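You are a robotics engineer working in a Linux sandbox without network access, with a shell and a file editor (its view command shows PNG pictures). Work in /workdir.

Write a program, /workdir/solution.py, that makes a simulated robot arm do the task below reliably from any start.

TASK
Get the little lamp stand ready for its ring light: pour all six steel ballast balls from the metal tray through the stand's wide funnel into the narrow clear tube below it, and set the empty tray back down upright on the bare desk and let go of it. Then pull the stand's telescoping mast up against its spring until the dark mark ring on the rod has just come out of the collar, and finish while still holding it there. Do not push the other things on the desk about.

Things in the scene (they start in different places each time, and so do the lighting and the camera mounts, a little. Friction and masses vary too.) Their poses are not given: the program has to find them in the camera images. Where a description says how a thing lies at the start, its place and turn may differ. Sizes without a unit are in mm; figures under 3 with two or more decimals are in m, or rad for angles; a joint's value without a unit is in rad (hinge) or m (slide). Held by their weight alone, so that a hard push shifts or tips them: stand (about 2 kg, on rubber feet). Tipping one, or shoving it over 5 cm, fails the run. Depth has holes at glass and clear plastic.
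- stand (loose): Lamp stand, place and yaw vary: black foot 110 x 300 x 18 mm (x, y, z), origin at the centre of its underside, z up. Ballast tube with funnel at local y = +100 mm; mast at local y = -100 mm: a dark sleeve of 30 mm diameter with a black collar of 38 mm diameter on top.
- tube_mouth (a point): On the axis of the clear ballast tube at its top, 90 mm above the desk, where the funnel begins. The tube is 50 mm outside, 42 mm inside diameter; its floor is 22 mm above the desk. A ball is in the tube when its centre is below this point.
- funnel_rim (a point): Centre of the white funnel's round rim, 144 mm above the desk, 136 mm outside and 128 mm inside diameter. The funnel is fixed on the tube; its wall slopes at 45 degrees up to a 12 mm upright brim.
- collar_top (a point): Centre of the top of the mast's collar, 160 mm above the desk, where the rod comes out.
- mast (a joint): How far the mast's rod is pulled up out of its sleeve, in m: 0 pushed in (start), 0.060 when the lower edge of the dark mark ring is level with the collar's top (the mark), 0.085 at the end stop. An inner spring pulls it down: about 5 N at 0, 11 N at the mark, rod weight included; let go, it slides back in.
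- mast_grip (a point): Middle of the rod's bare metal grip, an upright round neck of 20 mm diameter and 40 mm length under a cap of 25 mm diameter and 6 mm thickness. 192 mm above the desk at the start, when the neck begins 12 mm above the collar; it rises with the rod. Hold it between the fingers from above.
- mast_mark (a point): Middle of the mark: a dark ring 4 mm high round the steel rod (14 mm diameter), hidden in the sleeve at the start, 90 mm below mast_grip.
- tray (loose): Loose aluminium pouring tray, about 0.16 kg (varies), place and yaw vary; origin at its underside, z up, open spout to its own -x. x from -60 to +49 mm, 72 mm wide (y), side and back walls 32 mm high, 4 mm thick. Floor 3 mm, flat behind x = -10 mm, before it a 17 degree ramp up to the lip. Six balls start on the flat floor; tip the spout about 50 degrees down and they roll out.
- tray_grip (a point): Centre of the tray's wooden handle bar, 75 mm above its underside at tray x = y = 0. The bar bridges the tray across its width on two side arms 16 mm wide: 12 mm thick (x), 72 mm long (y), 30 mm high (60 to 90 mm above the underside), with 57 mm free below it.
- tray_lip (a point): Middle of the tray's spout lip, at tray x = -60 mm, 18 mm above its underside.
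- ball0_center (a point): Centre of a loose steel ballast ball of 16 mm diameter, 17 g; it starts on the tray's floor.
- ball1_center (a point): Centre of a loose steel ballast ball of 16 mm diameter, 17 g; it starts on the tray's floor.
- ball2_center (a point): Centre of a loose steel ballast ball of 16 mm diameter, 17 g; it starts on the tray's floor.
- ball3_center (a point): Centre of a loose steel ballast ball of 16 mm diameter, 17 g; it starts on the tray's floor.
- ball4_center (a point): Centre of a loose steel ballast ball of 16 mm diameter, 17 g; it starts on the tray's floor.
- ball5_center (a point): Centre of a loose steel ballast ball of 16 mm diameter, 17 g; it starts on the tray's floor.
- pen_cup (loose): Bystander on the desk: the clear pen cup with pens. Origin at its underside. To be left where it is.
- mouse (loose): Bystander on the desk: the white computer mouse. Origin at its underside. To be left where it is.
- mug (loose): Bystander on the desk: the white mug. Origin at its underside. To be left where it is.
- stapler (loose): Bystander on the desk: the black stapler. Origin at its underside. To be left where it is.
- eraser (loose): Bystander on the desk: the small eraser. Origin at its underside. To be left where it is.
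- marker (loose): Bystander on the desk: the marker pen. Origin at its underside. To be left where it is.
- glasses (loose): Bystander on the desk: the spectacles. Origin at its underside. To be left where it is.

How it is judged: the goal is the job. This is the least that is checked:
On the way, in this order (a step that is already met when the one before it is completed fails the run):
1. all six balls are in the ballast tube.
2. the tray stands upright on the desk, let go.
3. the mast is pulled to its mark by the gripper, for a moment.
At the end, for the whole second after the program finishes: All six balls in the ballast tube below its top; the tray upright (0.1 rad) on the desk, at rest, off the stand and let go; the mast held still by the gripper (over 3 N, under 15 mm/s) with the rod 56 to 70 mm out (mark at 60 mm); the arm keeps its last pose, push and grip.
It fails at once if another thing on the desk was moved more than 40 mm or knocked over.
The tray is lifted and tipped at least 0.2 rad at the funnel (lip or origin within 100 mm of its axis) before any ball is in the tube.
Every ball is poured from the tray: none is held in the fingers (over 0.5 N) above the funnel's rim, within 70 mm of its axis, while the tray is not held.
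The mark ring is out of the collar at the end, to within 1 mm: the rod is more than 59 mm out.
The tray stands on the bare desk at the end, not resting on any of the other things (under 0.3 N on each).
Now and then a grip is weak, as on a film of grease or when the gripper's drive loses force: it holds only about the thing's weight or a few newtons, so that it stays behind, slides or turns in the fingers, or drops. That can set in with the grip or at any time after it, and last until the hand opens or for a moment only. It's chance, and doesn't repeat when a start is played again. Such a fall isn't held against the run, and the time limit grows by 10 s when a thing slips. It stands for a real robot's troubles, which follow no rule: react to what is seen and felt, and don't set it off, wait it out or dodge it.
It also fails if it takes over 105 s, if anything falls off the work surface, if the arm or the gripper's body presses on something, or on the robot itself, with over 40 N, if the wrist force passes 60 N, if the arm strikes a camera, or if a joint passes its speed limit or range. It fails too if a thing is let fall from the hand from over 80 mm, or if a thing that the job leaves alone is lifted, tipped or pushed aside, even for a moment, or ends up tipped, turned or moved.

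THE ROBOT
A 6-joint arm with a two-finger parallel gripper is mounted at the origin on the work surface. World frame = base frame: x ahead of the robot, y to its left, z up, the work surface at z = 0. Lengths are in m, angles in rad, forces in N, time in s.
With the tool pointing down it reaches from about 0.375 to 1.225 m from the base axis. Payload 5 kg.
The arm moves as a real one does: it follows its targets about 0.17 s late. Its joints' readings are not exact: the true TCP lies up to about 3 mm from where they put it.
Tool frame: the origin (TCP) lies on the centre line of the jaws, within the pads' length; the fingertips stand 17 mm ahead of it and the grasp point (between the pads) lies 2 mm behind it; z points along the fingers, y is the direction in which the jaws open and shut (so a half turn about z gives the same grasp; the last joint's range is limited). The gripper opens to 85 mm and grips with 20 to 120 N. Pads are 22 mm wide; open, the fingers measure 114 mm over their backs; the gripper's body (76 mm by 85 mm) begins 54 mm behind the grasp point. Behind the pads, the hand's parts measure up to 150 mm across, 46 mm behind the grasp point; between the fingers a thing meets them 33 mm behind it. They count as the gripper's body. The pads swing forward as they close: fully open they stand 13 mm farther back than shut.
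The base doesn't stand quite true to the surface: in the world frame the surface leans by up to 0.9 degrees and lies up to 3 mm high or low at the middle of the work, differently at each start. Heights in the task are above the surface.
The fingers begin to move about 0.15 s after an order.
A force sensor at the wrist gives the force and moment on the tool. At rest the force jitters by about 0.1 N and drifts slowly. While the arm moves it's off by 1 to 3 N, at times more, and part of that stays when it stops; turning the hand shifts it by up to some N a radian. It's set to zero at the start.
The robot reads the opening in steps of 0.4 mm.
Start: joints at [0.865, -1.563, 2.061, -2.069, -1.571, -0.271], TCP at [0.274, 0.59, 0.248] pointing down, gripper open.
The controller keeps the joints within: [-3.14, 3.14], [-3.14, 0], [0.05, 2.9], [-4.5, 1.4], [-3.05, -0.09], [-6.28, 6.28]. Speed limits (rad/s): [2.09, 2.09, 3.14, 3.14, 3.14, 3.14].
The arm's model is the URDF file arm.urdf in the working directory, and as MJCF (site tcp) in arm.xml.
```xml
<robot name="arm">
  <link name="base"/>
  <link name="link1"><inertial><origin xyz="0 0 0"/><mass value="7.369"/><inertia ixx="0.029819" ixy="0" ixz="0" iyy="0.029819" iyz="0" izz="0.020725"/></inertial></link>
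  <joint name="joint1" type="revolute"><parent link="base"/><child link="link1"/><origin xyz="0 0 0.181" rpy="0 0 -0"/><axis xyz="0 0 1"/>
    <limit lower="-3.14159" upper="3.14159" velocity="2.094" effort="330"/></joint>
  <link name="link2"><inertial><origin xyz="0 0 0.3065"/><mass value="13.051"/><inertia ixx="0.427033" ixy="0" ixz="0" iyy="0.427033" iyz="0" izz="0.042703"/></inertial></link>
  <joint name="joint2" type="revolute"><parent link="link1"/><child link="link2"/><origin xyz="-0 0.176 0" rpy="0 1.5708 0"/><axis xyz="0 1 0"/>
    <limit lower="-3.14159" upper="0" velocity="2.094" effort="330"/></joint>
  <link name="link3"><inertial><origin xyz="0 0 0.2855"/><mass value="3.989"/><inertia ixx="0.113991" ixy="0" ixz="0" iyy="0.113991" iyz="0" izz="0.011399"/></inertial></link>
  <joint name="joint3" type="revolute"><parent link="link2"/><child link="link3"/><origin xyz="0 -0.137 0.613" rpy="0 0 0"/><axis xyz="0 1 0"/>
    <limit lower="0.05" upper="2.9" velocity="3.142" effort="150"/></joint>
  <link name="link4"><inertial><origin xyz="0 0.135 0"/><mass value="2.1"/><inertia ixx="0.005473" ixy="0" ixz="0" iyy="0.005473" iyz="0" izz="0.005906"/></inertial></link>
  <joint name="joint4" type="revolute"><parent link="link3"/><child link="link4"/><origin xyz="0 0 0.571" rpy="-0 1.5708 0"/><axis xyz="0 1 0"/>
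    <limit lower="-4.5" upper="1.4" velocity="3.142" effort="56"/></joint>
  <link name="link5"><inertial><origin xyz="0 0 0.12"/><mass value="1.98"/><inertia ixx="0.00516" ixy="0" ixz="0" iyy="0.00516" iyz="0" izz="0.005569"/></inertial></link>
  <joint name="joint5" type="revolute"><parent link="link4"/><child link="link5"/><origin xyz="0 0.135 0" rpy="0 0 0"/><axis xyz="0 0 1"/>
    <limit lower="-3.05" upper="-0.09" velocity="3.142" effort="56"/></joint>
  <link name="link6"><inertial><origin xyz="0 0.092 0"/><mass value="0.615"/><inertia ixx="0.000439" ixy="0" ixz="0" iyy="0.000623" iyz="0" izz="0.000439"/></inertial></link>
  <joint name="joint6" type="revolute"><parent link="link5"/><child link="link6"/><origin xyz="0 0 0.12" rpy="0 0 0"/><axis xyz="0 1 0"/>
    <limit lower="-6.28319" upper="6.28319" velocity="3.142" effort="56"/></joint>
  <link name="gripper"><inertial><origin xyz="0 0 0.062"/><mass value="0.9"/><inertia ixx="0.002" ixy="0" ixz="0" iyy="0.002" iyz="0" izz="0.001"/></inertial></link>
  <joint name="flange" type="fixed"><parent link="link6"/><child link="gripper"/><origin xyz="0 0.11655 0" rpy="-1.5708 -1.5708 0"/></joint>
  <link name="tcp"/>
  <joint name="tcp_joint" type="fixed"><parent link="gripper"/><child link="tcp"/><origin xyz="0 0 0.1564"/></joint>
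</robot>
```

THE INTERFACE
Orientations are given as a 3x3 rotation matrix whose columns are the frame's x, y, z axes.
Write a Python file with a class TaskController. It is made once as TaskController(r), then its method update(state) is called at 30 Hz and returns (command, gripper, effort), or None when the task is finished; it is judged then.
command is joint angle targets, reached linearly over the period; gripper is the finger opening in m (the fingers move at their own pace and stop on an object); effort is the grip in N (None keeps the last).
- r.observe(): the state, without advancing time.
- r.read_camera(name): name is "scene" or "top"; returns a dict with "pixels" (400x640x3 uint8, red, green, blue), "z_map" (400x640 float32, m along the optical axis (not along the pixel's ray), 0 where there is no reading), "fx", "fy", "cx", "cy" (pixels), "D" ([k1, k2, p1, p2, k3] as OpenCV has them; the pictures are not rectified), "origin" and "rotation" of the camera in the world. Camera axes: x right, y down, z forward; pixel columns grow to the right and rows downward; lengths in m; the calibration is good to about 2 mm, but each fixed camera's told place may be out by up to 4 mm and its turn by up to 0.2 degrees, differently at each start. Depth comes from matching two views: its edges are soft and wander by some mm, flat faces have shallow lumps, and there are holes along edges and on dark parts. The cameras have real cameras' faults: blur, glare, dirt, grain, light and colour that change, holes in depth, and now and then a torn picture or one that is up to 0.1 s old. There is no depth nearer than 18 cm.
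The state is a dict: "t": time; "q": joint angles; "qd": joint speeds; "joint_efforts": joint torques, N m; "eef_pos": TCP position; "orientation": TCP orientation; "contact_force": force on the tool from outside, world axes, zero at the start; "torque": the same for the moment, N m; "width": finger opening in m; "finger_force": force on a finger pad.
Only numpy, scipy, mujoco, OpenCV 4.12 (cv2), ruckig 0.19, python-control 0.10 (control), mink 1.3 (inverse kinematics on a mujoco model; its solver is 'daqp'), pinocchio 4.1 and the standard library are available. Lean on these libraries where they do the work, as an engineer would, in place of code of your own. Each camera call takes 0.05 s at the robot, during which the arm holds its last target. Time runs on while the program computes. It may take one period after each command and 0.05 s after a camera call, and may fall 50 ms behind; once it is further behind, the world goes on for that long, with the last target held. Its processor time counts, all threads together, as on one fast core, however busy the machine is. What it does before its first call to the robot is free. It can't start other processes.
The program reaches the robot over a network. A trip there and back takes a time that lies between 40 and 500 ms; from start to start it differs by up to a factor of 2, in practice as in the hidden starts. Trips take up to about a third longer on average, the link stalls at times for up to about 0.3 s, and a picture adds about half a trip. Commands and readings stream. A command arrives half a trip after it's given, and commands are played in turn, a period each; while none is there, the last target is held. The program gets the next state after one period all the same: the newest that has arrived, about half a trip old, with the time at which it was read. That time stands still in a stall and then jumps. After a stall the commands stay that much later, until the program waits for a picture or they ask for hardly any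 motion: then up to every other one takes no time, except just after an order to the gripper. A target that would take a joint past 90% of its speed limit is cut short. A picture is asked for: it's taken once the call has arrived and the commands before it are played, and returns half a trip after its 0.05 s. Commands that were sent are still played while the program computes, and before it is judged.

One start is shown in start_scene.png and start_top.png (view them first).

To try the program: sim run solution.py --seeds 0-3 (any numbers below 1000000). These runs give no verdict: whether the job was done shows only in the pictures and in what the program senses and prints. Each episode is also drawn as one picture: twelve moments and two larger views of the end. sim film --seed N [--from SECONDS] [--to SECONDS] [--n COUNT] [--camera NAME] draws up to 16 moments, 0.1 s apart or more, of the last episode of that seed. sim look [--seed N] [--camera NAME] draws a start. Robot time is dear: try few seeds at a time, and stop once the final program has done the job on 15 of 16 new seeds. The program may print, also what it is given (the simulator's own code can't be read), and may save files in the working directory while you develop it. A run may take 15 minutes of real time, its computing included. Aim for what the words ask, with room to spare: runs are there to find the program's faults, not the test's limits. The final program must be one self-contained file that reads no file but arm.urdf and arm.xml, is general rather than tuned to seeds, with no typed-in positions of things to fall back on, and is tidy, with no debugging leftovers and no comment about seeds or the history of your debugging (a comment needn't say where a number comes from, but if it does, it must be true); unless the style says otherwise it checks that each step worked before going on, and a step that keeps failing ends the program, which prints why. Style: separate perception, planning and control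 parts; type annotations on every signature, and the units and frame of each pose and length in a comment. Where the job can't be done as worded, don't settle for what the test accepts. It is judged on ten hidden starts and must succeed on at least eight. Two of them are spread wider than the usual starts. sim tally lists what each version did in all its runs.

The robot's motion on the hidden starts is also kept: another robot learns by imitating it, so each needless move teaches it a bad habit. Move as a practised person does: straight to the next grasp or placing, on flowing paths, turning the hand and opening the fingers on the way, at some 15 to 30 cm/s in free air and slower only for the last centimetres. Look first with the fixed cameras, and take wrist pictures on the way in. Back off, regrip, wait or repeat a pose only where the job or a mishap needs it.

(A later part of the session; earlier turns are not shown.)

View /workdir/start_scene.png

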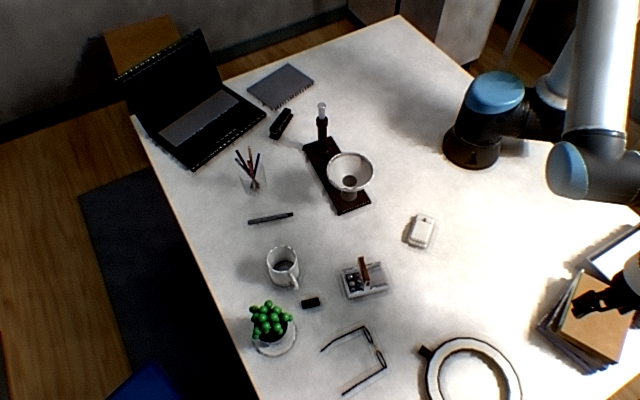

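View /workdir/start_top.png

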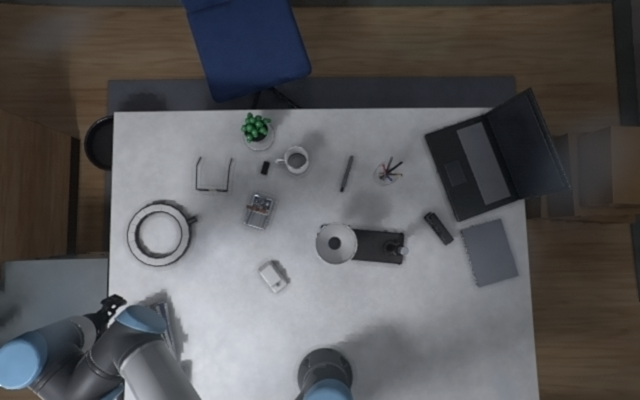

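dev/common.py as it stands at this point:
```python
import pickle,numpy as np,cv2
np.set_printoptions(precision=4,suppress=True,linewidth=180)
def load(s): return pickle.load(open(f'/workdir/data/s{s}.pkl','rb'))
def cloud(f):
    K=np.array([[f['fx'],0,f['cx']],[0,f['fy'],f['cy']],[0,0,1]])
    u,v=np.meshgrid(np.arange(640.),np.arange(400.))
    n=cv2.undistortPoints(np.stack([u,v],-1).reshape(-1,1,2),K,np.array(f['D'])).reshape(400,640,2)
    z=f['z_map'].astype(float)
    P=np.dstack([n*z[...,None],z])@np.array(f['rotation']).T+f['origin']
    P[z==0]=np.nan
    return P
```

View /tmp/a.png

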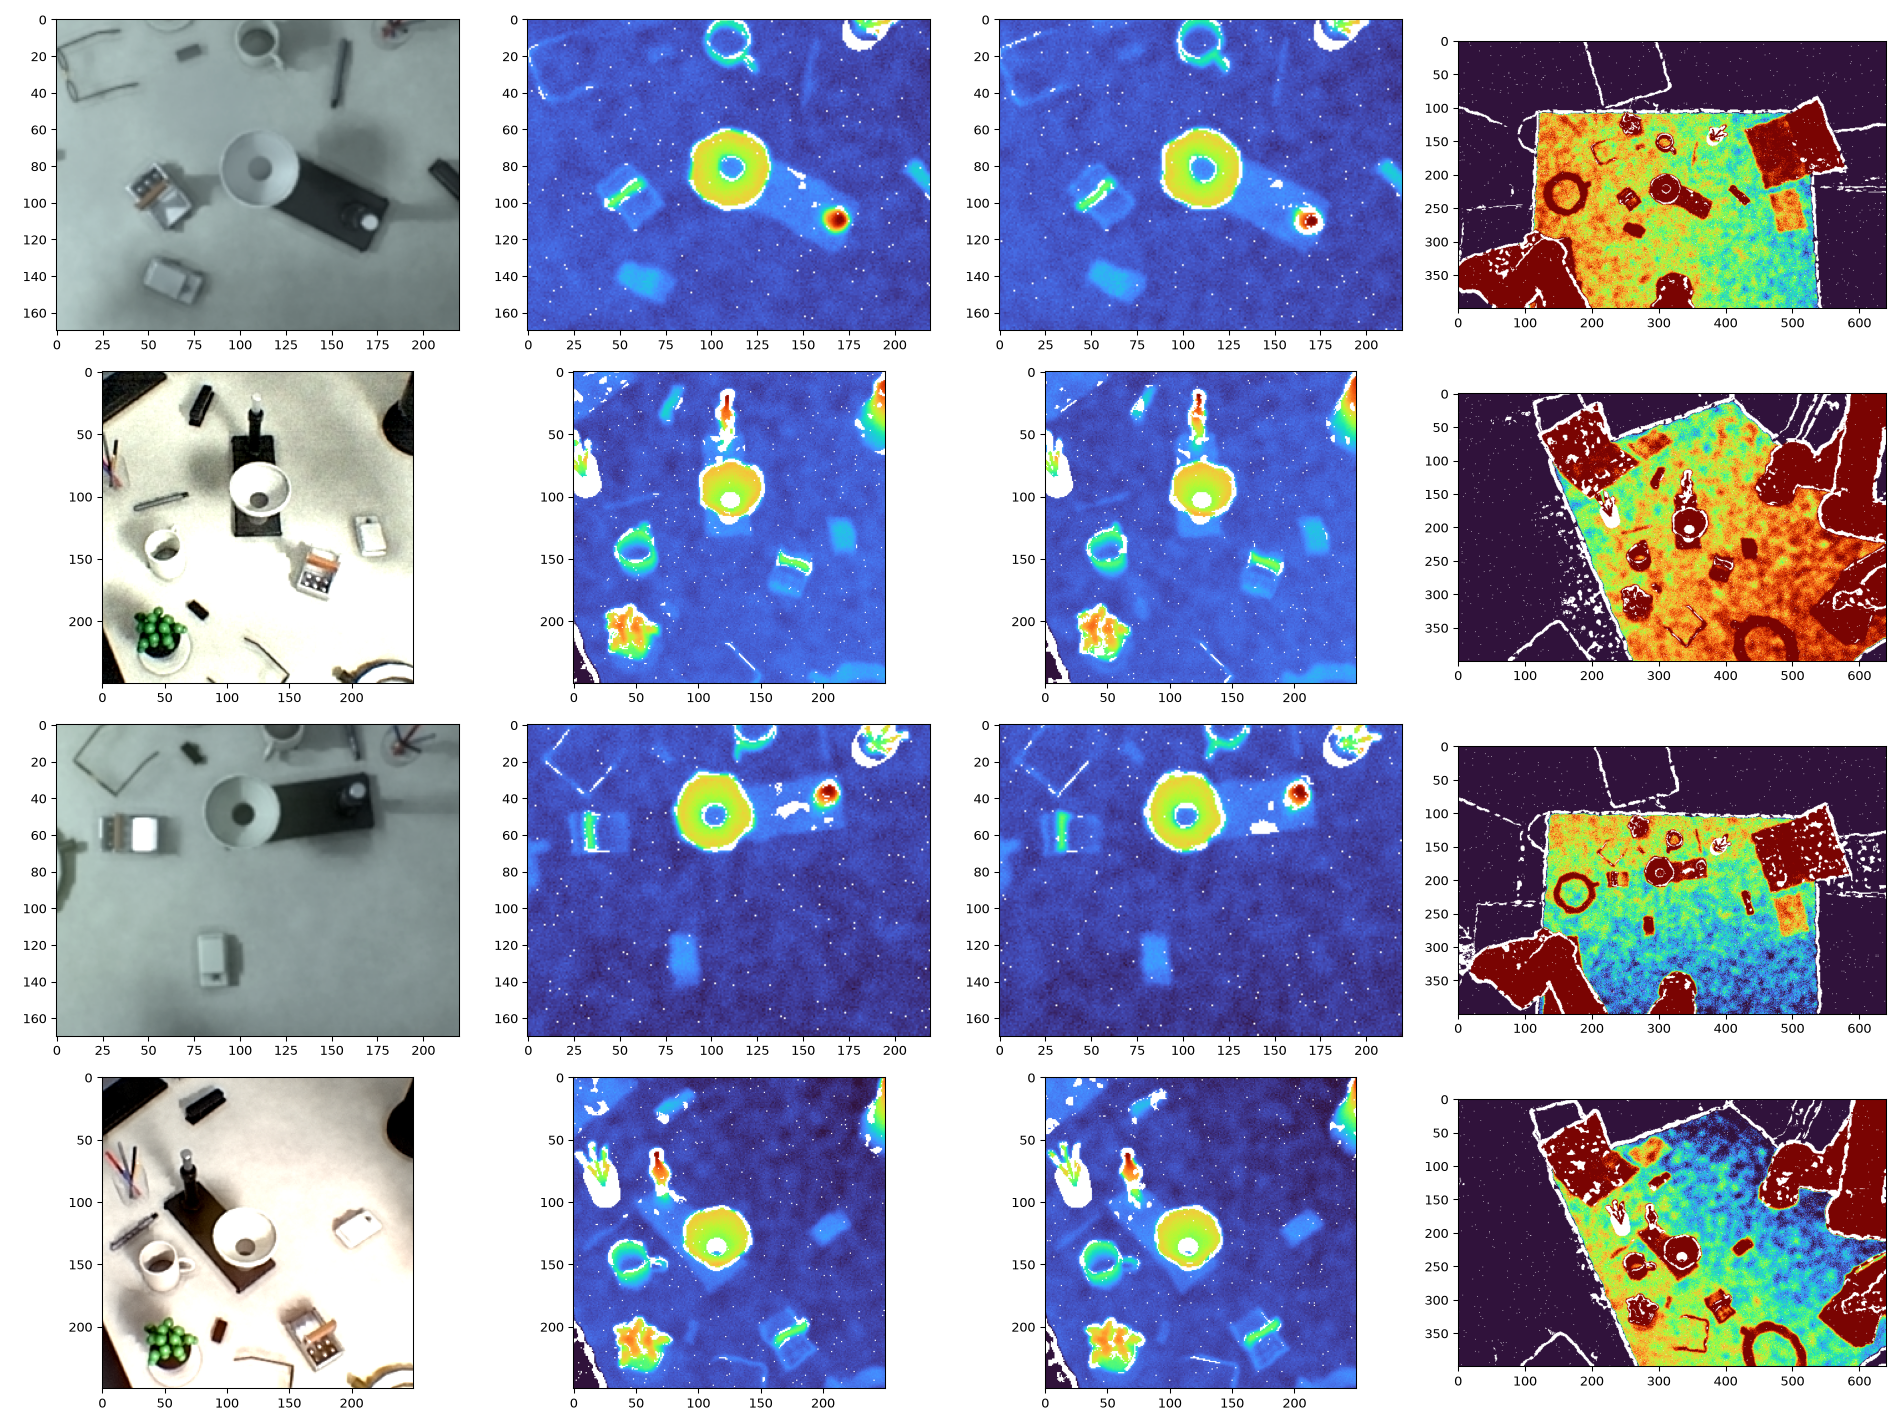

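```bash
cd /workdir/dev; cat > v2.py <<'E'
from common import *
def proj(f,P):
    K=np.array([[f['fx'],0,f['cx']],[0,f['fy'],f['cy']],[0,0,1]])
    Q=(np.atleast_2d(P)-f['origin'])@f['rotation']
    return cv2.projectPoints(Q,np.zeros(3),np.zeros(3),K,np.array(f['D']))[0].reshape(-1,2)
tp=[(153,165),(595-460,202),(1054-920,154),(1520-1380,130),(130,166),(593-460,190),(1076-920,134),(1550-1380,130),(151,170),(627-460,136),(1069-920,174),(1520-1380,146),(131,164),(583-460,180),(1046-920,184),(1546-1380,168)]
rows=[]
for s in range(16):
    d=load(s); u,v=tp[s][0]+100,tp[s][1]+70
    P=np.nanmedian(cloud(d['top'][0])[v-3:v+4,u-3:u+4].reshape(-1,3),0); P[2]=.04
    t=[]
    for c in('top','scene'):
        u,v=proj(d[c][0],P)[0].round().astype(int); r=26 if c=='top' else 32
        im=d[c][0]['pixels'][v-r:v+r,u-r:u+r]
        t.append(cv2.resize(im,(240,240),interpolation=cv2.INTER_CUBIC))
    rows.append(np.hstack(t))
cv2.imwrite('/tmp/a.png',np.vstack([np.hstack(rows[i*4:i*4+4]) for i in range(4)])[...,::-1])
rows=[]
for s in (0,3,6):
    d=load(s)
    rows.append(np.hstack([cv2.resize(d['top'][0]['pixels'][160:270,270:400],None,fx=6,fy=6,interpolation=cv2.INTER_CUBIC),cv2.resize(d['scene'][0]['pixels'][95:260,260:400],None,fx=4,fy=4,interpolation=cv2.INTER_CUBIC)]))
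cv2.imwrite('/tmp/b.png',np.vstack(rows)[...,::-1])
E
python v2.py; sim look --seed 0; ls ../pics
```

View /tmp/a.png

View /tmp/b.png

```text
picture: /workdir/dev/pics/look_1.png
```

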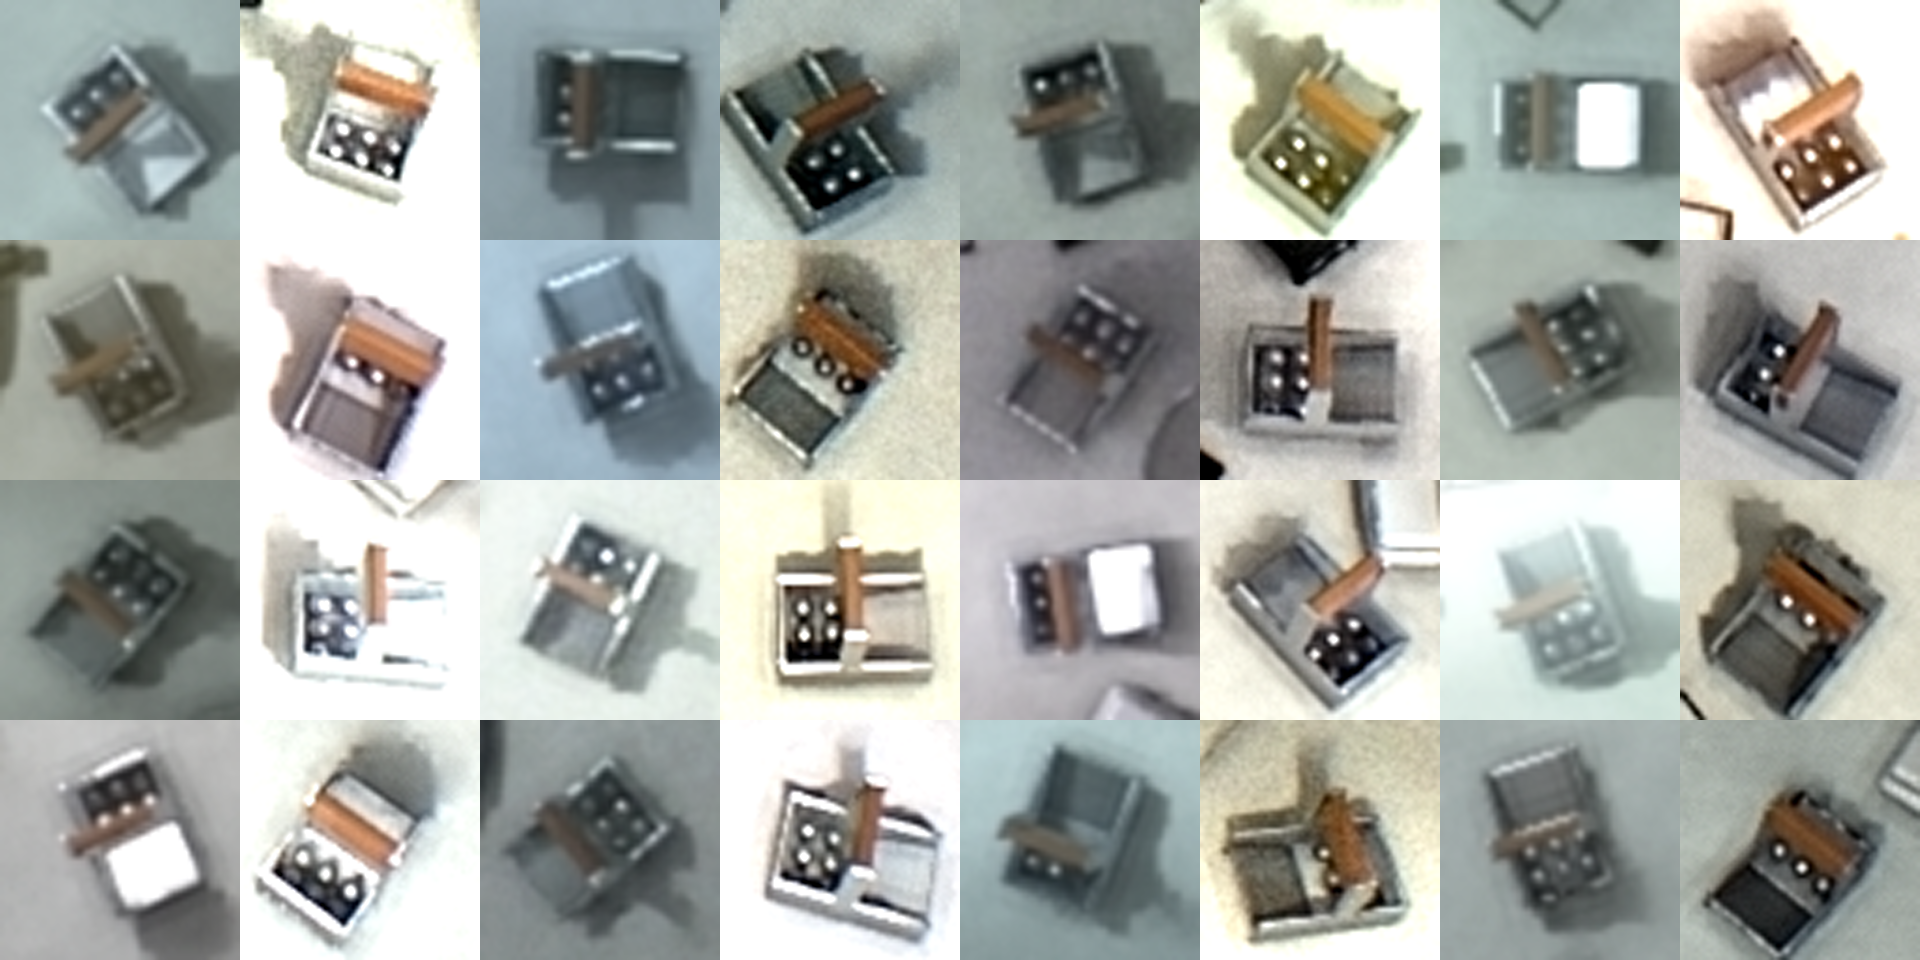

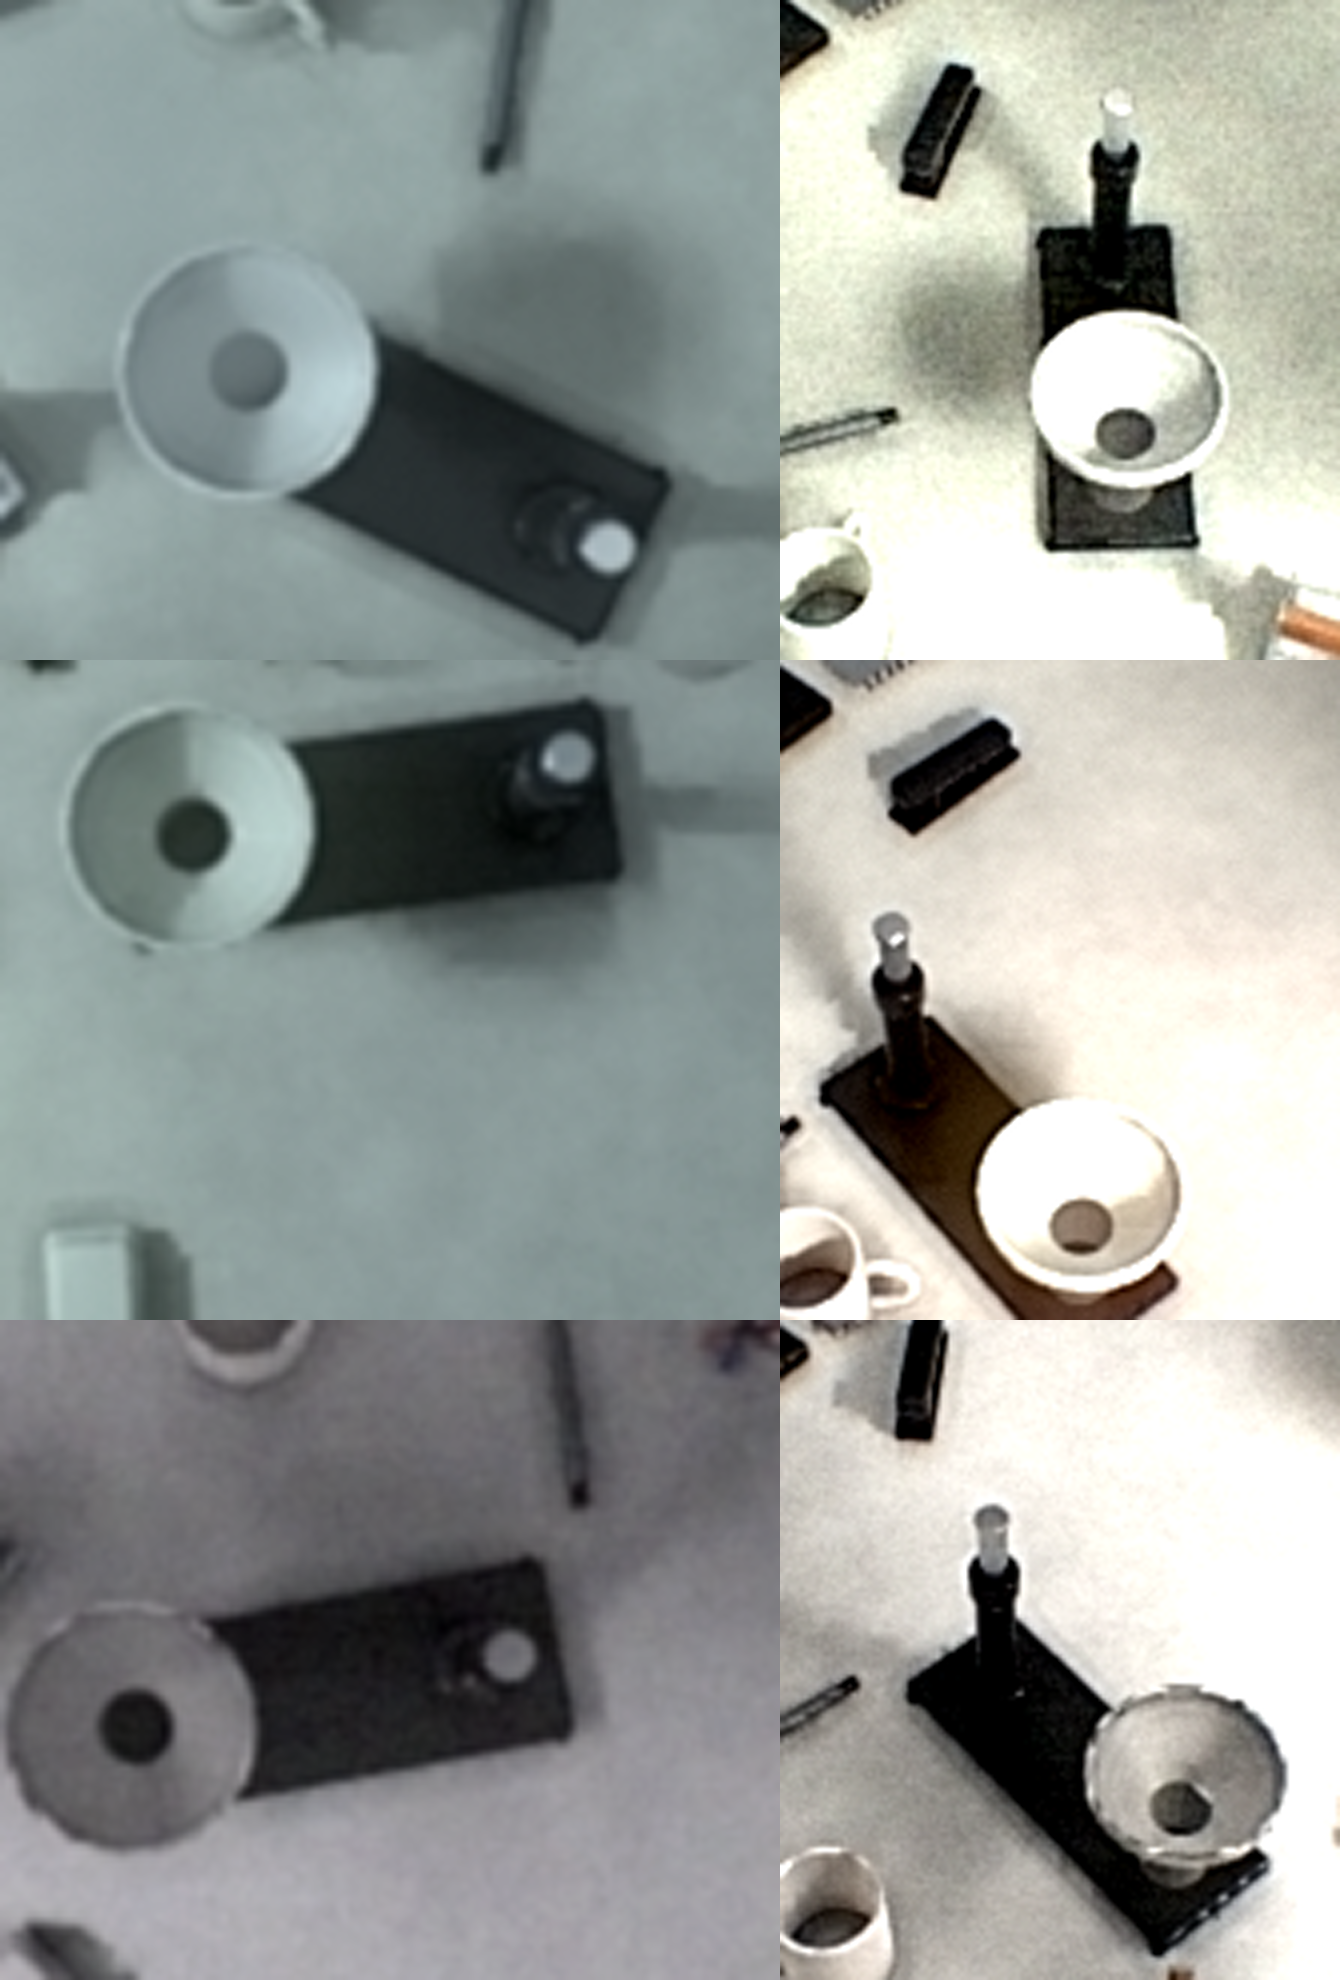

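```bash
cd /workdir/dev; cat > v3.py <<'E'
from common import *
for s in range(16):
  d=load(s); o=[]
  for c in('top','scene'):
    for k in (0,2):
      P=cloud(d[c][k]).reshape(-1,3); P=P[(P[:,0]>.25)&(P[:,0]<.85)&(abs(P[:,1])<.45)&(abs(P[:,2])<.03)]
      A=np.c_[P[:,0]-.55,P[:,1],np.ones(len(P))]; m=np.ones(len(P),bool)
      for t in(.012,.008,.006,.006):
        w=np.linalg.lstsq(A[m],P[m,2],rcond=None)[0]; r=P[:,2]-A@w; m=abs(r)<t
      o.append(np.round(w*1000,1))
  fr=[[round(float(np.abs(cv2.blur(d[c][k]['pixels'].astype('f4'),(3,3))-cv2.blur(d[c][0]['pixels'].astype('f4'),(3,3))).mean()),1) for k in (1,2,3)] for c in ('top','scene')]
  print(s,*o,r[m].std().round(4),fr)
E
python v3.py
```

```text
0 [-1.   9.9  1.2] [-0.4 10.   1.2] [-3.2  9.8  4.3] [-4.2  9.9  4.2] 0.0027 [[0.2, 0.2, 0.2], [8.2, 13.6, 16.9]]
1 [-13.5   3.2 -11.3] [-13.2   3.6 -11.3] [-10.9   0.3  -4.5] [-10.4   0.6  -4.5] 0.0026 [[0.2, 0.2, 0.2], [5.0, 6.3, 6.2]]
2 [ 5.2 10.3  6.6] [ 5.7 10.8  6.6] [ 3.1 14.4  1.6] [ 2.8 14.   1.8] 0.0027 [[2.7, 3.6, 2.7], [2.6, 0.7, 3.1]]
3 [16.2  3.  -2. ] [16.7  3.  -1.9] [17.2  3.  -2.6] [17.8  3.1 -2.2] 0.0027 [[0.4, 0.6, 0.5], [4.4, 1.2, 4.6]]
4 [-8.4 -2.9 -2. ] [-8.2 -2.8 -2.1] [-10.1  -1.1   7.4] [-9.8 -1.6  7.3] 0.0027 [[4.1, 4.0, 4.5], [7.0, 10.0, 2.9]]
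5 [-0.5 14.  -8.4] [-0.6 14.1 -8.6] [-2.1 12.   3.1] [-1.6 11.2  3.2] 0.0027 [[0.2, 0.2, 0.2], [4.0, 3.8, 2.7]]
6 [-9.5 -0.4  1. ] [-9.6 -0.6  1. ] [-8.7  3.1 -2.7] [-9.4  3.3 -2.8] 0.0027 [[5.0, 4.4, 4.9], [1.5, 1.5, 1.5]]
7 [10.6 11.   4.4] [10.7 11.8  4.3] [ 4.4 12.8  4. ] [ 4.2 12.4  4.2] 0.0026 [[0.6, 0.4, 0.7], [2.1, 2.4, 2.4]]
8 [-5.4 -0.9  3.1] [-6.2 -0.8  3.4] [-3.  -3.6  0.9] [-2.3 -3.9  0.6] 0.0027 [[7.1, 4.3, 5.3], [0.7, 0.4, 0.4]]
9 [-9.6 -6.   9.7] [-9.4 -6.6  9.8] [-10.2  -2.9   1.7] [-8.7 -3.2  2. ] 0.0027 [[2.2, 2.2, 2.3], [0.8, 0.8, 1.6]]
10 [-11.2   8.    4.4] [-11.6   7.3   4.4] [-7.1  5.8 -1.7] [-7.7  6.3 -1.7] 0.0027 [[0.4, 0.4, 0.4], [1.7, 1.6, 0.8]]
11 [ 3.8 -5.9  0.8] [ 4.7 -6.   0.9] [ 4.1 -4.4 -3.2] [ 4.6 -4.8 -3.1] 0.0028 [[20.3, 20.2, 1.0], [0.8, 0.8, 0.6]]
12 [12.7 -5.3 -6.8] [11.6 -4.8 -6.9] [13.5 -8.5  0.9] [13.6 -8.1  0.8] 0.0027 [[0.5, 0.5, 0.5], [2.3, 1.0, 2.1]]
13 [-6.   4.   6.8] [-5.4  3.6  6.9] [-5.9  2.9 -1.8] [-6.   3.6 -1.8] 0.0027 [[1.3, 1.3, 1.3], [0.7, 0.7, 0.7]]
14 [ 7.3 -5.5  4.2] [ 7.7 -6.2  4.2] [ 8.2 -2.7  3.2] [ 8.  -1.9  3. ] 0.0027 [[16.0, 16.8, 14.9], [26.6, 27.4, 24.4]]
15 [ 1.9 13.3  5. ] [ 2.3 12.8  4.9] [ 3.3 13.1 -5.7] [ 3.2 13.4 -5.9] 0.0027 [[0.3, 0.3, 0.3], [3.1, 4.4, 3.2]]
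```

```bash
cd /workdir/dev; cat > p0_head.py <<'E'
"""Pour the ballast balls into the lamp stand, put the tray back, pull the mast up to its mark.

Lengths are in m, angles in rad, forces in N, times in s. A pose is a 4x4 homogeneous matrix.
Frames:
  world  the robot's base frame.
  desk   the world frame leant and lifted onto the measured desk top (z = 0 on the desk).
  stand, tray, tool  as in the task description.
"""
from __future__ import annotations

from collections import deque
from dataclasses import dataclass, replace
from typing import Any, Callable, Generator, Optional

import cv2
import mujoco
import numpy as np
from scipy import interpolate, ndimage, optimize
from scipy.spatial.transform import Rotation

Array = np.ndarray
cv2.setNumThreads(1)

# Stand: m, stand frame.
FOOT_HALF = np.array([0.055, 0.150])
FOOT_TOP = 0.018
FUNNEL_Y, MAST_Y = 0.100, -0.100
MOUTH_Z, MOUTH_RADIUS = 0.090, 0.021
RIM_Z, RIM_RADIUS = 0.144, 0.068
SLEEVE_RADIUS = 0.015
COLLAR_Z, COLLAR_RADIUS = 0.160, 0.019
NECK_TOP, NECK_WIDTH = 0.212, 0.020
CAP_Z, CAP_RADIUS = 0.218, 0.0125
MARK_TRAVEL = 0.060

# Tray: m, tray frame.
TRAY_BACK, TRAY_HALF_WIDTH, TRAY_WALL = 0.049, 0.036, 0.032
LIP = np.array([-0.060, 0.0, 0.018])
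BAR_Z, BAR_WIDTH, BAR_TOP = 0.075, 0.012, 0.090
BALL_RADIUS = 0.008


class Failure(Exception):
    """A step that cannot be done; the message says why."""


def make_pose(position: Any, yaw: float = 0.0, tip: float = 0.0) -> Array:
    """Pose at `position` (m), turned by `yaw` about z, then tipped so that its -x goes down by `tip`."""
    pose = np.eye(4)
    pose[:3, :3] = Rotation.from_euler("ZY", [yaw, -tip]).as_matrix()
    pose[:3, 3] = position
    return pose


def transform(pose: Array, points: Array) -> Array:
    """Points (..., 3; m) given in the frame `pose`, expressed in the parent frame of `pose`."""
    return points @ pose[:3, :3].T + pose[:3, 3]


def yaw_of(pose: Array) -> float:
    """Heading (rad) of the pose's x axis in its parent frame."""
    return float(np.arctan2(pose[1, 0], pose[0, 0]))


E
cat > p1_percep.py <<'E'
# ======================================== Perception ========================================

WORK_MIDDLE = np.array([0.55, 0.05, 0.0])  # m, world: middle of the work area
GRID_LOW = np.array([0.15, -0.60])  # m, desk: corner of the maps of the desk
GRID_STEP = 0.005  # m
GRID_SHAPE = (180, 260)  # cells along desk x and y
GRID_XY = GRID_LOW + GRID_STEP * np.moveaxis(np.indices(GRID_SHAPE), 0, -1)  # m, desk


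class Camera:
    """Lens model of a fixed camera; `rays` holds each pixel's direction (camera frame, z = 1)."""

    def __init__(self, frame: dict) -> None:
        self.matrix = np.array([[frame["fx"], 0, frame["cx"]], [0, frame["fy"], frame["cy"]], [0, 0, 1.0]])
        self.distortion = np.array(frame["D"], float)
        self.pose = np.eye(4)  # camera in the world frame
        self.pose[:3, :3], self.pose[:3, 3] = frame["rotation"], frame["origin"]
        rows, cols = frame["z_map"].shape
        pixels = np.dstack(np.meshgrid(np.arange(cols), np.arange(rows))).astype(np.float32)
        flat = cv2.undistortPoints(pixels.reshape(-1, 1, 2), self.matrix, self.distortion)
        self.rays = np.dstack([flat.reshape(rows, cols, 2), np.ones((rows, cols), np.float32)])
        self.plane = self._fit_desk(frame["z_map"])

    def _fit_desk(self, depth: Array) -> Array:
        """The desk as this camera sees it: slopes along world x and y, and height (m) at WORK_MIDDLE."""
        points = transform(self.pose, (self.rays * depth[..., None])[::3, ::3].reshape(-1, 3)) - WORK_MIDDLE
        points = points[(np.abs(points) < [0.30, 0.45, 0.035]).all(axis=1)]
        if len(points) < 500:
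            raise Failure("the desk is not seen")
        design = np.c_[points[:, :2], np.ones(len(points))]
        keep = np.ones(len(points), bool)
        for band in (0.012, 0.008, 0.006, 0.006):
            plane = np.linalg.lstsq(design[keep], points[keep, 2], rcond=None)[0]
            keep = np.abs(points[:, 2] - design @ plane) < band
        return plane


def desk_pose(cameras: list[Camera]) -> Array:
    """The desk frame in the world frame.

    Depth gives the lean well, but the height worse than the base is known to stand (3 mm),
    so only a share of the measured height is believed.
    """
    slope_x, slope_y, height = np.mean([camera.plane for camera in cameras], axis=0)
    pose = np.eye(4)
    pose[:3, :3] = Rotation.from_rotvec([slope_y, -slope_x, 0.0]).as_matrix()
    pose[:3, 3] = WORK_MIDDLE + [0.0, 0.0, 0.25 * height] - pose[:3, :3] @ WORK_MIDDLE
    return pose


class View:
    """One picture, placed in the desk frame, with its depth rescaled to put the desk at z = 0."""

    def __init__(self, frame: dict, camera: Camera, desk: Array) -> None:
        self.camera = camera
        self.pose = np.linalg.inv(desk) @ camera.pose  # camera in the desk frame
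        self.rays = camera.rays @ self.pose[:3, :3].T.astype(np.float32)
        normal = np.array([-camera.plane[0], -camera.plane[1], 1.0])
        seen_drop = (camera.plane[2] - normal @ (camera.pose[:3, 3] - WORK_MIDDLE))
        seen_desk = seen_drop / (camera.rays @ (normal @ camera.pose[:3, :3]).astype(np.float32))
        scale = -self.pose[2, 3] / self.rays[..., 2] / seen_desk
        depth = np.where(frame["z_map"] > 0, frame["z_map"] * scale, np.nan)
        self.points = (self.rays * depth[..., None] + self.pose[:3, 3]).astype(np.float32)  # m, desk
        colour = frame["pixels"].astype(np.float32)
        on_desk = colour[::4, ::4][np.abs(self.points[::4, ::4, 2]) < 0.006]
        unclipped = on_desk[on_desk.max(axis=1) < 250]
        white = np.median(unclipped if len(unclipped) > 200 else on_desk, axis=0)
        colour /= white
        self.grey = colour.mean(axis=2)  # 1 is about as bright as the desk
        self.wood = (colour[..., 0] - 0.5 * colour[..., 1] - 0.5 * colour[..., 2]) / (self.grey + 0.3)

    def project(self, points: Array) -> Array:
        """Pixel (column, row) of points (..., 3; m, desk frame)."""
        local = (points - self.pose[:3, 3]) @ self.pose[:3, :3]
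        xy = local[..., :2] / local[..., 2:]
        x, y = xy[..., 0], xy[..., 1]
        k1, k2, p1, p2, k3 = self.camera.distortion
        r2 = x * x + y * y
        gain = 1 + r2 * (k1 + r2 * (k2 + r2 * k3))
        bent = np.stack([x * gain + 2 * p1 * x * y + p2 * (r2 + 2 * x * x),
                         y * gain + 2 * p2 * x * y + p1 * (r2 + 2 * y * y)], axis=-1)
        return bent * np.diag(self.camera.matrix)[:2] + self.camera.matrix[:2, 2]

    def sample(self, image: Array, points: Array) -> Array:
        """Values of `image` where the points (..., 3; m, desk frame) are seen."""
        pixels = self.project(points)
        return ndimage.map_coordinates(image, [pixels[..., 1], pixels[..., 0]], order=1, mode="nearest")

    def flatten(self, image: Array, height: float) -> Array:
        """`image` as a map of the desk, true for whatever is `height` (m) above it."""
        return self.sample(image, np.dstack([GRID_XY, np.full(GRID_SHAPE, height)]))


def height_map(points: Array) -> Array:
    """Greatest height (m) in each map cell of the points (n, 3; m, desk frame); 0 where none falls."""
    points = points[np.isfinite(points[:, 2])]
    cells = np.round((points[:, :2] - GRID_LOW) / GRID_STEP).astype(int)
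    inside = ((cells >= 0) & (cells < GRID_SHAPE)).all(axis=1)
    heights = np.zeros(GRID_SHAPE, np.float32)
    np.maximum.at(heights, tuple(cells[inside].T), points[inside, 2])
    return heights


def mean_over(image: Array, region: Array) -> Array:
    """Mean of a map over the mask `region`, centred on each cell in turn."""
    return cv2.filter2D(image.astype(np.float32), -1, (region / region.sum()).astype(np.float32))


def patch_offsets(reach: float) -> Array:
    """Offsets (n, n, 2; m, desk frame) of the map cells within `reach` (m) of a cell."""
    count = round(reach / GRID_STEP)
    return GRID_STEP * (np.moveaxis(np.indices((2 * count + 1,) * 2), 0, -1) - count)


def spot_stand(top: View, heights: Array) -> Array:
    """Rough stand pose (desk frame): a funnel-shaped ring with a dark foot that leads to a mast."""
    radius = np.linalg.norm(patch_offsets(0.1), axis=-1)
    at_rim_height = (heights > 0.095) & (heights < 0.155)
    score = mean_over(at_rim_height, (radius > 0.035) & (radius < 0.064))
    score -= mean_over(heights > 0.08, (radius > 0.078) & (radius < 0.095))
    if score.max() < 0.55:
        raise Failure("the funnel is not seen")
    funnel = np.append(GRID_XY[np.unravel_index(score.argmax(), GRID_SHAPE)], 0.0)
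    foot = np.array([[x, y, FOOT_TOP] for x in np.linspace(-0.048, 0.048, 7) for y in np.linspace(-0.14, 0.0, 8)])
    tall = ndimage.gaussian_filter(np.minimum(heights, CAP_Z), 2.0)
    poses = [make_pose(funnel, yaw) @ make_pose([0.0, -FUNNEL_Y, 0.0]) for yaw in np.radians(np.arange(360))]

    def likeness(pose: Array) -> float:
        mast = (transform(pose, np.array([0.0, MAST_Y, 0.0]))[:2] - GRID_LOW) / GRID_STEP
        mast_height = ndimage.map_coordinates(tall, mast[:, None], order=1)[0]
        return mast_height / CAP_Z - 2.0 * top.sample(top.grey, transform(pose, foot)).mean()

    return max(poses, key=likeness)


def stand_edges(view: View, pose: Array) -> tuple[Array, Array]:
    """Points (m, stand frame) on the stand's visible edges, and directions in which they get brighter."""
    eye = transform(np.linalg.inv(pose), view.pose[:3, 3])
    points, brighter = [], []
    for axis, count in ((0, 24), (1, 16)):
        for side in (-1.0, 1.0):
            outward = np.eye(3)[axis] * side
            along = np.outer(np.linspace(-0.85, 0.85, count) * FOOT_HALF[1 - axis], np.eye(3)[1 - axis])
            edge = along + outward * FOOT_HALF[axis]
            edge[:, 2] = 0.0 if (eye - edge[0]) @ outward > 0 else FOOT_TOP
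            at_rim = edge + (eye - edge) * ((RIM_Z - 0.01 - edge[:, 2:]) / (eye[2] - edge[:, 2:]))
            edge = edge[np.hypot(at_rim[:, 0], at_rim[:, 1] - FUNNEL_Y) > RIM_RADIUS + 0.012]
            points.append(edge)
            brighter.append(np.tile(outward, (len(edge), 1)))
    angle = np.linspace(0, 2 * np.pi, 32, endpoint=False)
    ring = np.c_[np.cos(angle), np.sin(angle), np.zeros_like(angle)]
    points.append(ring * MOUTH_RADIUS + [0.0, FUNNEL_Y, MOUTH_Z])
    brighter.append(ring)
    to_eye = (eye - [0.0, MAST_Y, 0.0]) * [1, 1, 0]
    if np.linalg.norm(to_eye) < 0.4 * eye[2]:  # from above, the cap shows against the dark foot
        points.append(ring * CAP_RADIUS + [0.0, MAST_Y, CAP_Z])
        brighter.append(-ring)
    else:  # from the side, the sleeve shows against the desk
        across = np.cross([0, 0, 1.0], to_eye / np.linalg.norm(to_eye))
        for side in (-across, across):
            points.append(side * SLEEVE_RADIUS + [[0.0, MAST_Y, z] for z in np.linspace(0.08, 0.135, 12)])
            brighter.append(np.tile(side, (12, 1)))
    return np.vstack(points), np.vstack(brighter)


def fit_stand(view: View, guess: Array) -> tuple[Array, float]:
    """Stand pose (desk frame) that best lays its edges on the picture's, and their mean contrast."""
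    points, brighter = stand_edges(view, guess)

    def posed(step: Array) -> Array:
        return guess @ make_pose([step[0], step[1], 0.0], step[2] / FUNNEL_Y)

    def misfit(step: Array, image: Array, half: float) -> float:
        values = view.sample(image, transform(posed(step), np.stack([points + half * brighter, points - half * brighter])))
        return -float(np.mean(values[0] - values[1]))

    step = np.zeros(3)
    for blur, half in ((2.0, 0.005), (0.7, 0.002)):
        image = cv2.GaussianBlur(view.grey, (0, 0), blur)
        simplex = step + np.vstack([np.zeros(3), half * np.eye(3)])
        result = optimize.minimize(misfit, step, (image, half), "Nelder-Mead",
                                   options={"initial_simplex": simplex, "xatol": 1e-4, "fatol": 1e-3})
        step = result.x
    return posed(step), -result.fun


def mean_pose(poses: list[Array]) -> Array:
    """Mean of poses given in one frame."""
    mean = np.mean(poses, axis=0)
    mean[:3, :3] = Rotation.from_matrix([pose[:3, :3] for pose in poses]).mean().as_matrix()
    return mean


TRAY_MODEL = """
<mujoco><worldbody>
  <geom name="bar" type="box" pos="0 0 .075" size=".006 .034 .015"/>
  <geom name="load" type="box" pos=".024 0 .008" size=".018 .028 .006"/>
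  <geom type="box" pos=".0195 0 .0015" size=".0295 .036 .0015"/>
  <geom type="box" pos="-.035 0 .009" size=".026 .036 .0015" euler="0 17 0"/>
  <geom type="box" pos=".047 0 .016" size=".002 .036 .016"/>
  <geom type="box" pos="-.0055 .034 .016" size=".0545 .002 .016"/>
  <geom type="box" pos="-.0055 -.034 .016" size=".0545 .002 .016"/>
  <geom type="box" pos="0 .034 .06" size=".008 .002 .03"/>
  <geom type="box" pos="0 -.034 .06" size=".008 .002 .03"/>
</worldbody></mujoco>"""
E
cat > v4.py <<'E'
from common import *
import time
exec(open('p0_head.py').read().replace('from __future__ import annotations','')+open('p1_percep.py').read())
ims=[]
for s in range(16):
  d=load(s); t=time.time()
  cams=[Camera(d[c][0]) for c in('top','scene')]; desk=desk_pose(cams); t1=time.time()
  out=[]
  for k in (0,1):
    V=[View(d[c][k],cam,desk) for c,cam in zip(('top','scene'),cams)]; t2=time.time()
    H=height_map(V[0].points.reshape(-1,3)); g=spot_stand(V[0],H); t3=time.time()
    F=[fit_stand(v,g) for v in V]; t4=time.time()
    q=lambda p:np.r_[p[:2,3]*1000,np.degrees(yaw_of(p))].round(1)
    print(s,q(g),q(F[0][0])-q(g),q(F[1][0])-q(F[0][0]),round(F[0][1],2),round(F[1][1],2),np.diff([t,t1,t2,t3,t4]).round(2) if k==0 else '')
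  w=np.hstack([v.flatten(v.wood,.08)[30:150,110:240] for v in V]); ims.append(np.clip(w*300+60,0,255).astype('u1'))
cv2.imwrite('/tmp/a.png',cv2.resize(np.vstack([np.hstack(ims[i*4:i*4+4]) for i in range(4)]),None,fx=1.8,fy=1.8))
E
OMP_NUM_THREADS=1 python v4.py
```

View /tmp/a.png

```text
0 [481.2 -44.9 -26. ] [ 0.7 -2.3 -0.7] [-10.9  -4.6   0.2] 0.25 0.4 [0.09 0.06 0.12 0.07]
0 [481.2 -44.9 -26. ] [ 0.7 -2.3 -0.7] [-10.9  -4.5   0.2] 0.25 0.39 
1 [593.  -59.8  -4. ] [-0.2  0.4  1.8] [ 3.1 -6.9 -0.3] 0.21 0.37 [0.06 0.05 0.09 0.06]
1 [593.  -59.8  -4. ] [-0.3  0.4  1.8] [ 3.2 -6.9 -0.4] 0.21 0.37 
2 [500.6  21.2   9. ] [ 0.7 -2.2  0.5] [-5.3  3.5 -0.3] 0.28 0.32 [0.06 0.05 0.1  0.06]
2 [502.4  16.5  10. ] [-1.   2.4 -0.6] [-5.4  3.5 -0.2] 0.29 0.32 
3 [630.6   6.2   9. ] [-0.2 -2.3  0.4] [0.7 2.5 0. ] 0.28 0.32 [0.06 0.04 0.1  0.05]
3 [630.6   6.2   9. ] [-0.2 -2.4  0.4] [0.7 2.6 0. ] 0.28 0.32 
4 [532.5   7.6  13. ] [ 1.1 -3.   0.1] [-0.6 -1.3  0.5] 0.28 0.33 [0.07 0.04 0.1  0.05]
4 [532.5   2.6  13. ] [1.1 2.  0.1] [-0.6 -1.2  0.4] 0.27 0.34 
5 [587.6   1.5 -10. ] [-0.1  1.3  0.2] [ 0.9 -3.1  0.1] 0.25 0.37 [0.07 0.04 0.12 0.05]
5 [587.5   2.6 -13. ] [0.  0.2 3.2] [ 0.9 -3.1  0.1] 0.24 0.37 
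6 [525.8   7.2  12. ] [ 1.9 -3.4 -0.5] [3.9 0.6 0.2] 0.23 0.32 [0.07 0.06 0.15 0.06]
6 [525.8   7.2  12. ] [ 1.9 -3.4 -0.6] [4.  0.6 0.3] 0.23 0.33 
7 [ 618.3 -200.    -1. ] [-0.5  5.4  0.7] [-2.6 -0.9 -0.2] 0.19 0.31 [0.07 0.04 0.09 0.05]
7 [ 618.3 -200.    -1. ] [-0.6  5.4  0.7] [-2.5 -1.  -0.2] 0.19 0.31 
8 [ 498.9 -114.     8. ] [-2.  -0.7 -0.1] [ 1.5 -2.8  0.3] 0.3 0.32 [0.06 0.04 0.1  0.06]
8 [ 497.2 -114.3    7. ] [-0.2 -0.4  0.9] [ 1.4 -2.7  0.3] 0.28 0.32 
9 [ 445.9 -185.1   18. ] [ 1.7  3.7 -1.5] [-6.   0.1  0. ] 0.18 0.27 [0.06 0.04 0.12 0.09]
9 [ 445.9 -185.1   18. ] [ 1.7  3.6 -1.5] [-5.9  0.2 -0.1] 0.17 0.27 
10 [ 589.1 -145.1  -18. ] [0.5 4.  0.2] [1.6 0.2 0.3] 0.24 0.36 [0.07 0.04 0.12 0.05]
10 [ 589.1 -145.1  -18. ] [0.4 4.  0.2] [1.6 0.2 0.3] 0.24 0.36 
11 [ 531.8 -138.1  -43. ] [1.8 1.3 0. ] [ 2.6 -1.6  0.1] 0.19 0.31 [0.07 0.05 0.12 0.06]
11 [ 531.8 -138.1  -43. ] [ 2.   1.2 -0.2] [ 2.3 -1.5  0.3] 0.19 0.31 
12 [478.5 -64.9   2. ] [1.  2.1 0.2] [-0.1 -3.9 -0.2] 0.27 0.27 [0.07 0.06 0.1  0.06]
12 [478.5 -64.9   2. ] [1.1 2.1 0.2] [-0.3 -4.  -0.2] 0.27 0.26 
13 [539.8 -69.9 -37. ] [-0.9  0.   2.5] [-4.8 -2.4  0.1] 0.26 0.39 [0.07 0.05 0.13 0.07]
13 [537.6 -71.9 -35. ] [1.2 2.1 0.5] [-4.6 -2.5  0.2] 0.26 0.39 
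14 [ 526.3 -194.6   -5. ] [0.5 1.2 0.6] [ 2.1  0.6 -0.2] 0.19 0.33 [0.06 0.06 0.1  0.06]
14 [ 526.3 -199.6   -5. ] [0.4 6.2 0.5] [ 2.4  0.9 -0.1] 0.19 0.35 
15 [ 576.5 -137.5  -29. ] [1.1 4.8 1.6] [-1.6 -1.1 -0.1] 0.23 0.36 [0.06 0.05 0.11 0.06]
15 [ 576.5 -132.5  -29. ] [ 1.2 -0.2  1.7] [-1.6 -1.1 -0.2] 0.23 0.36
```

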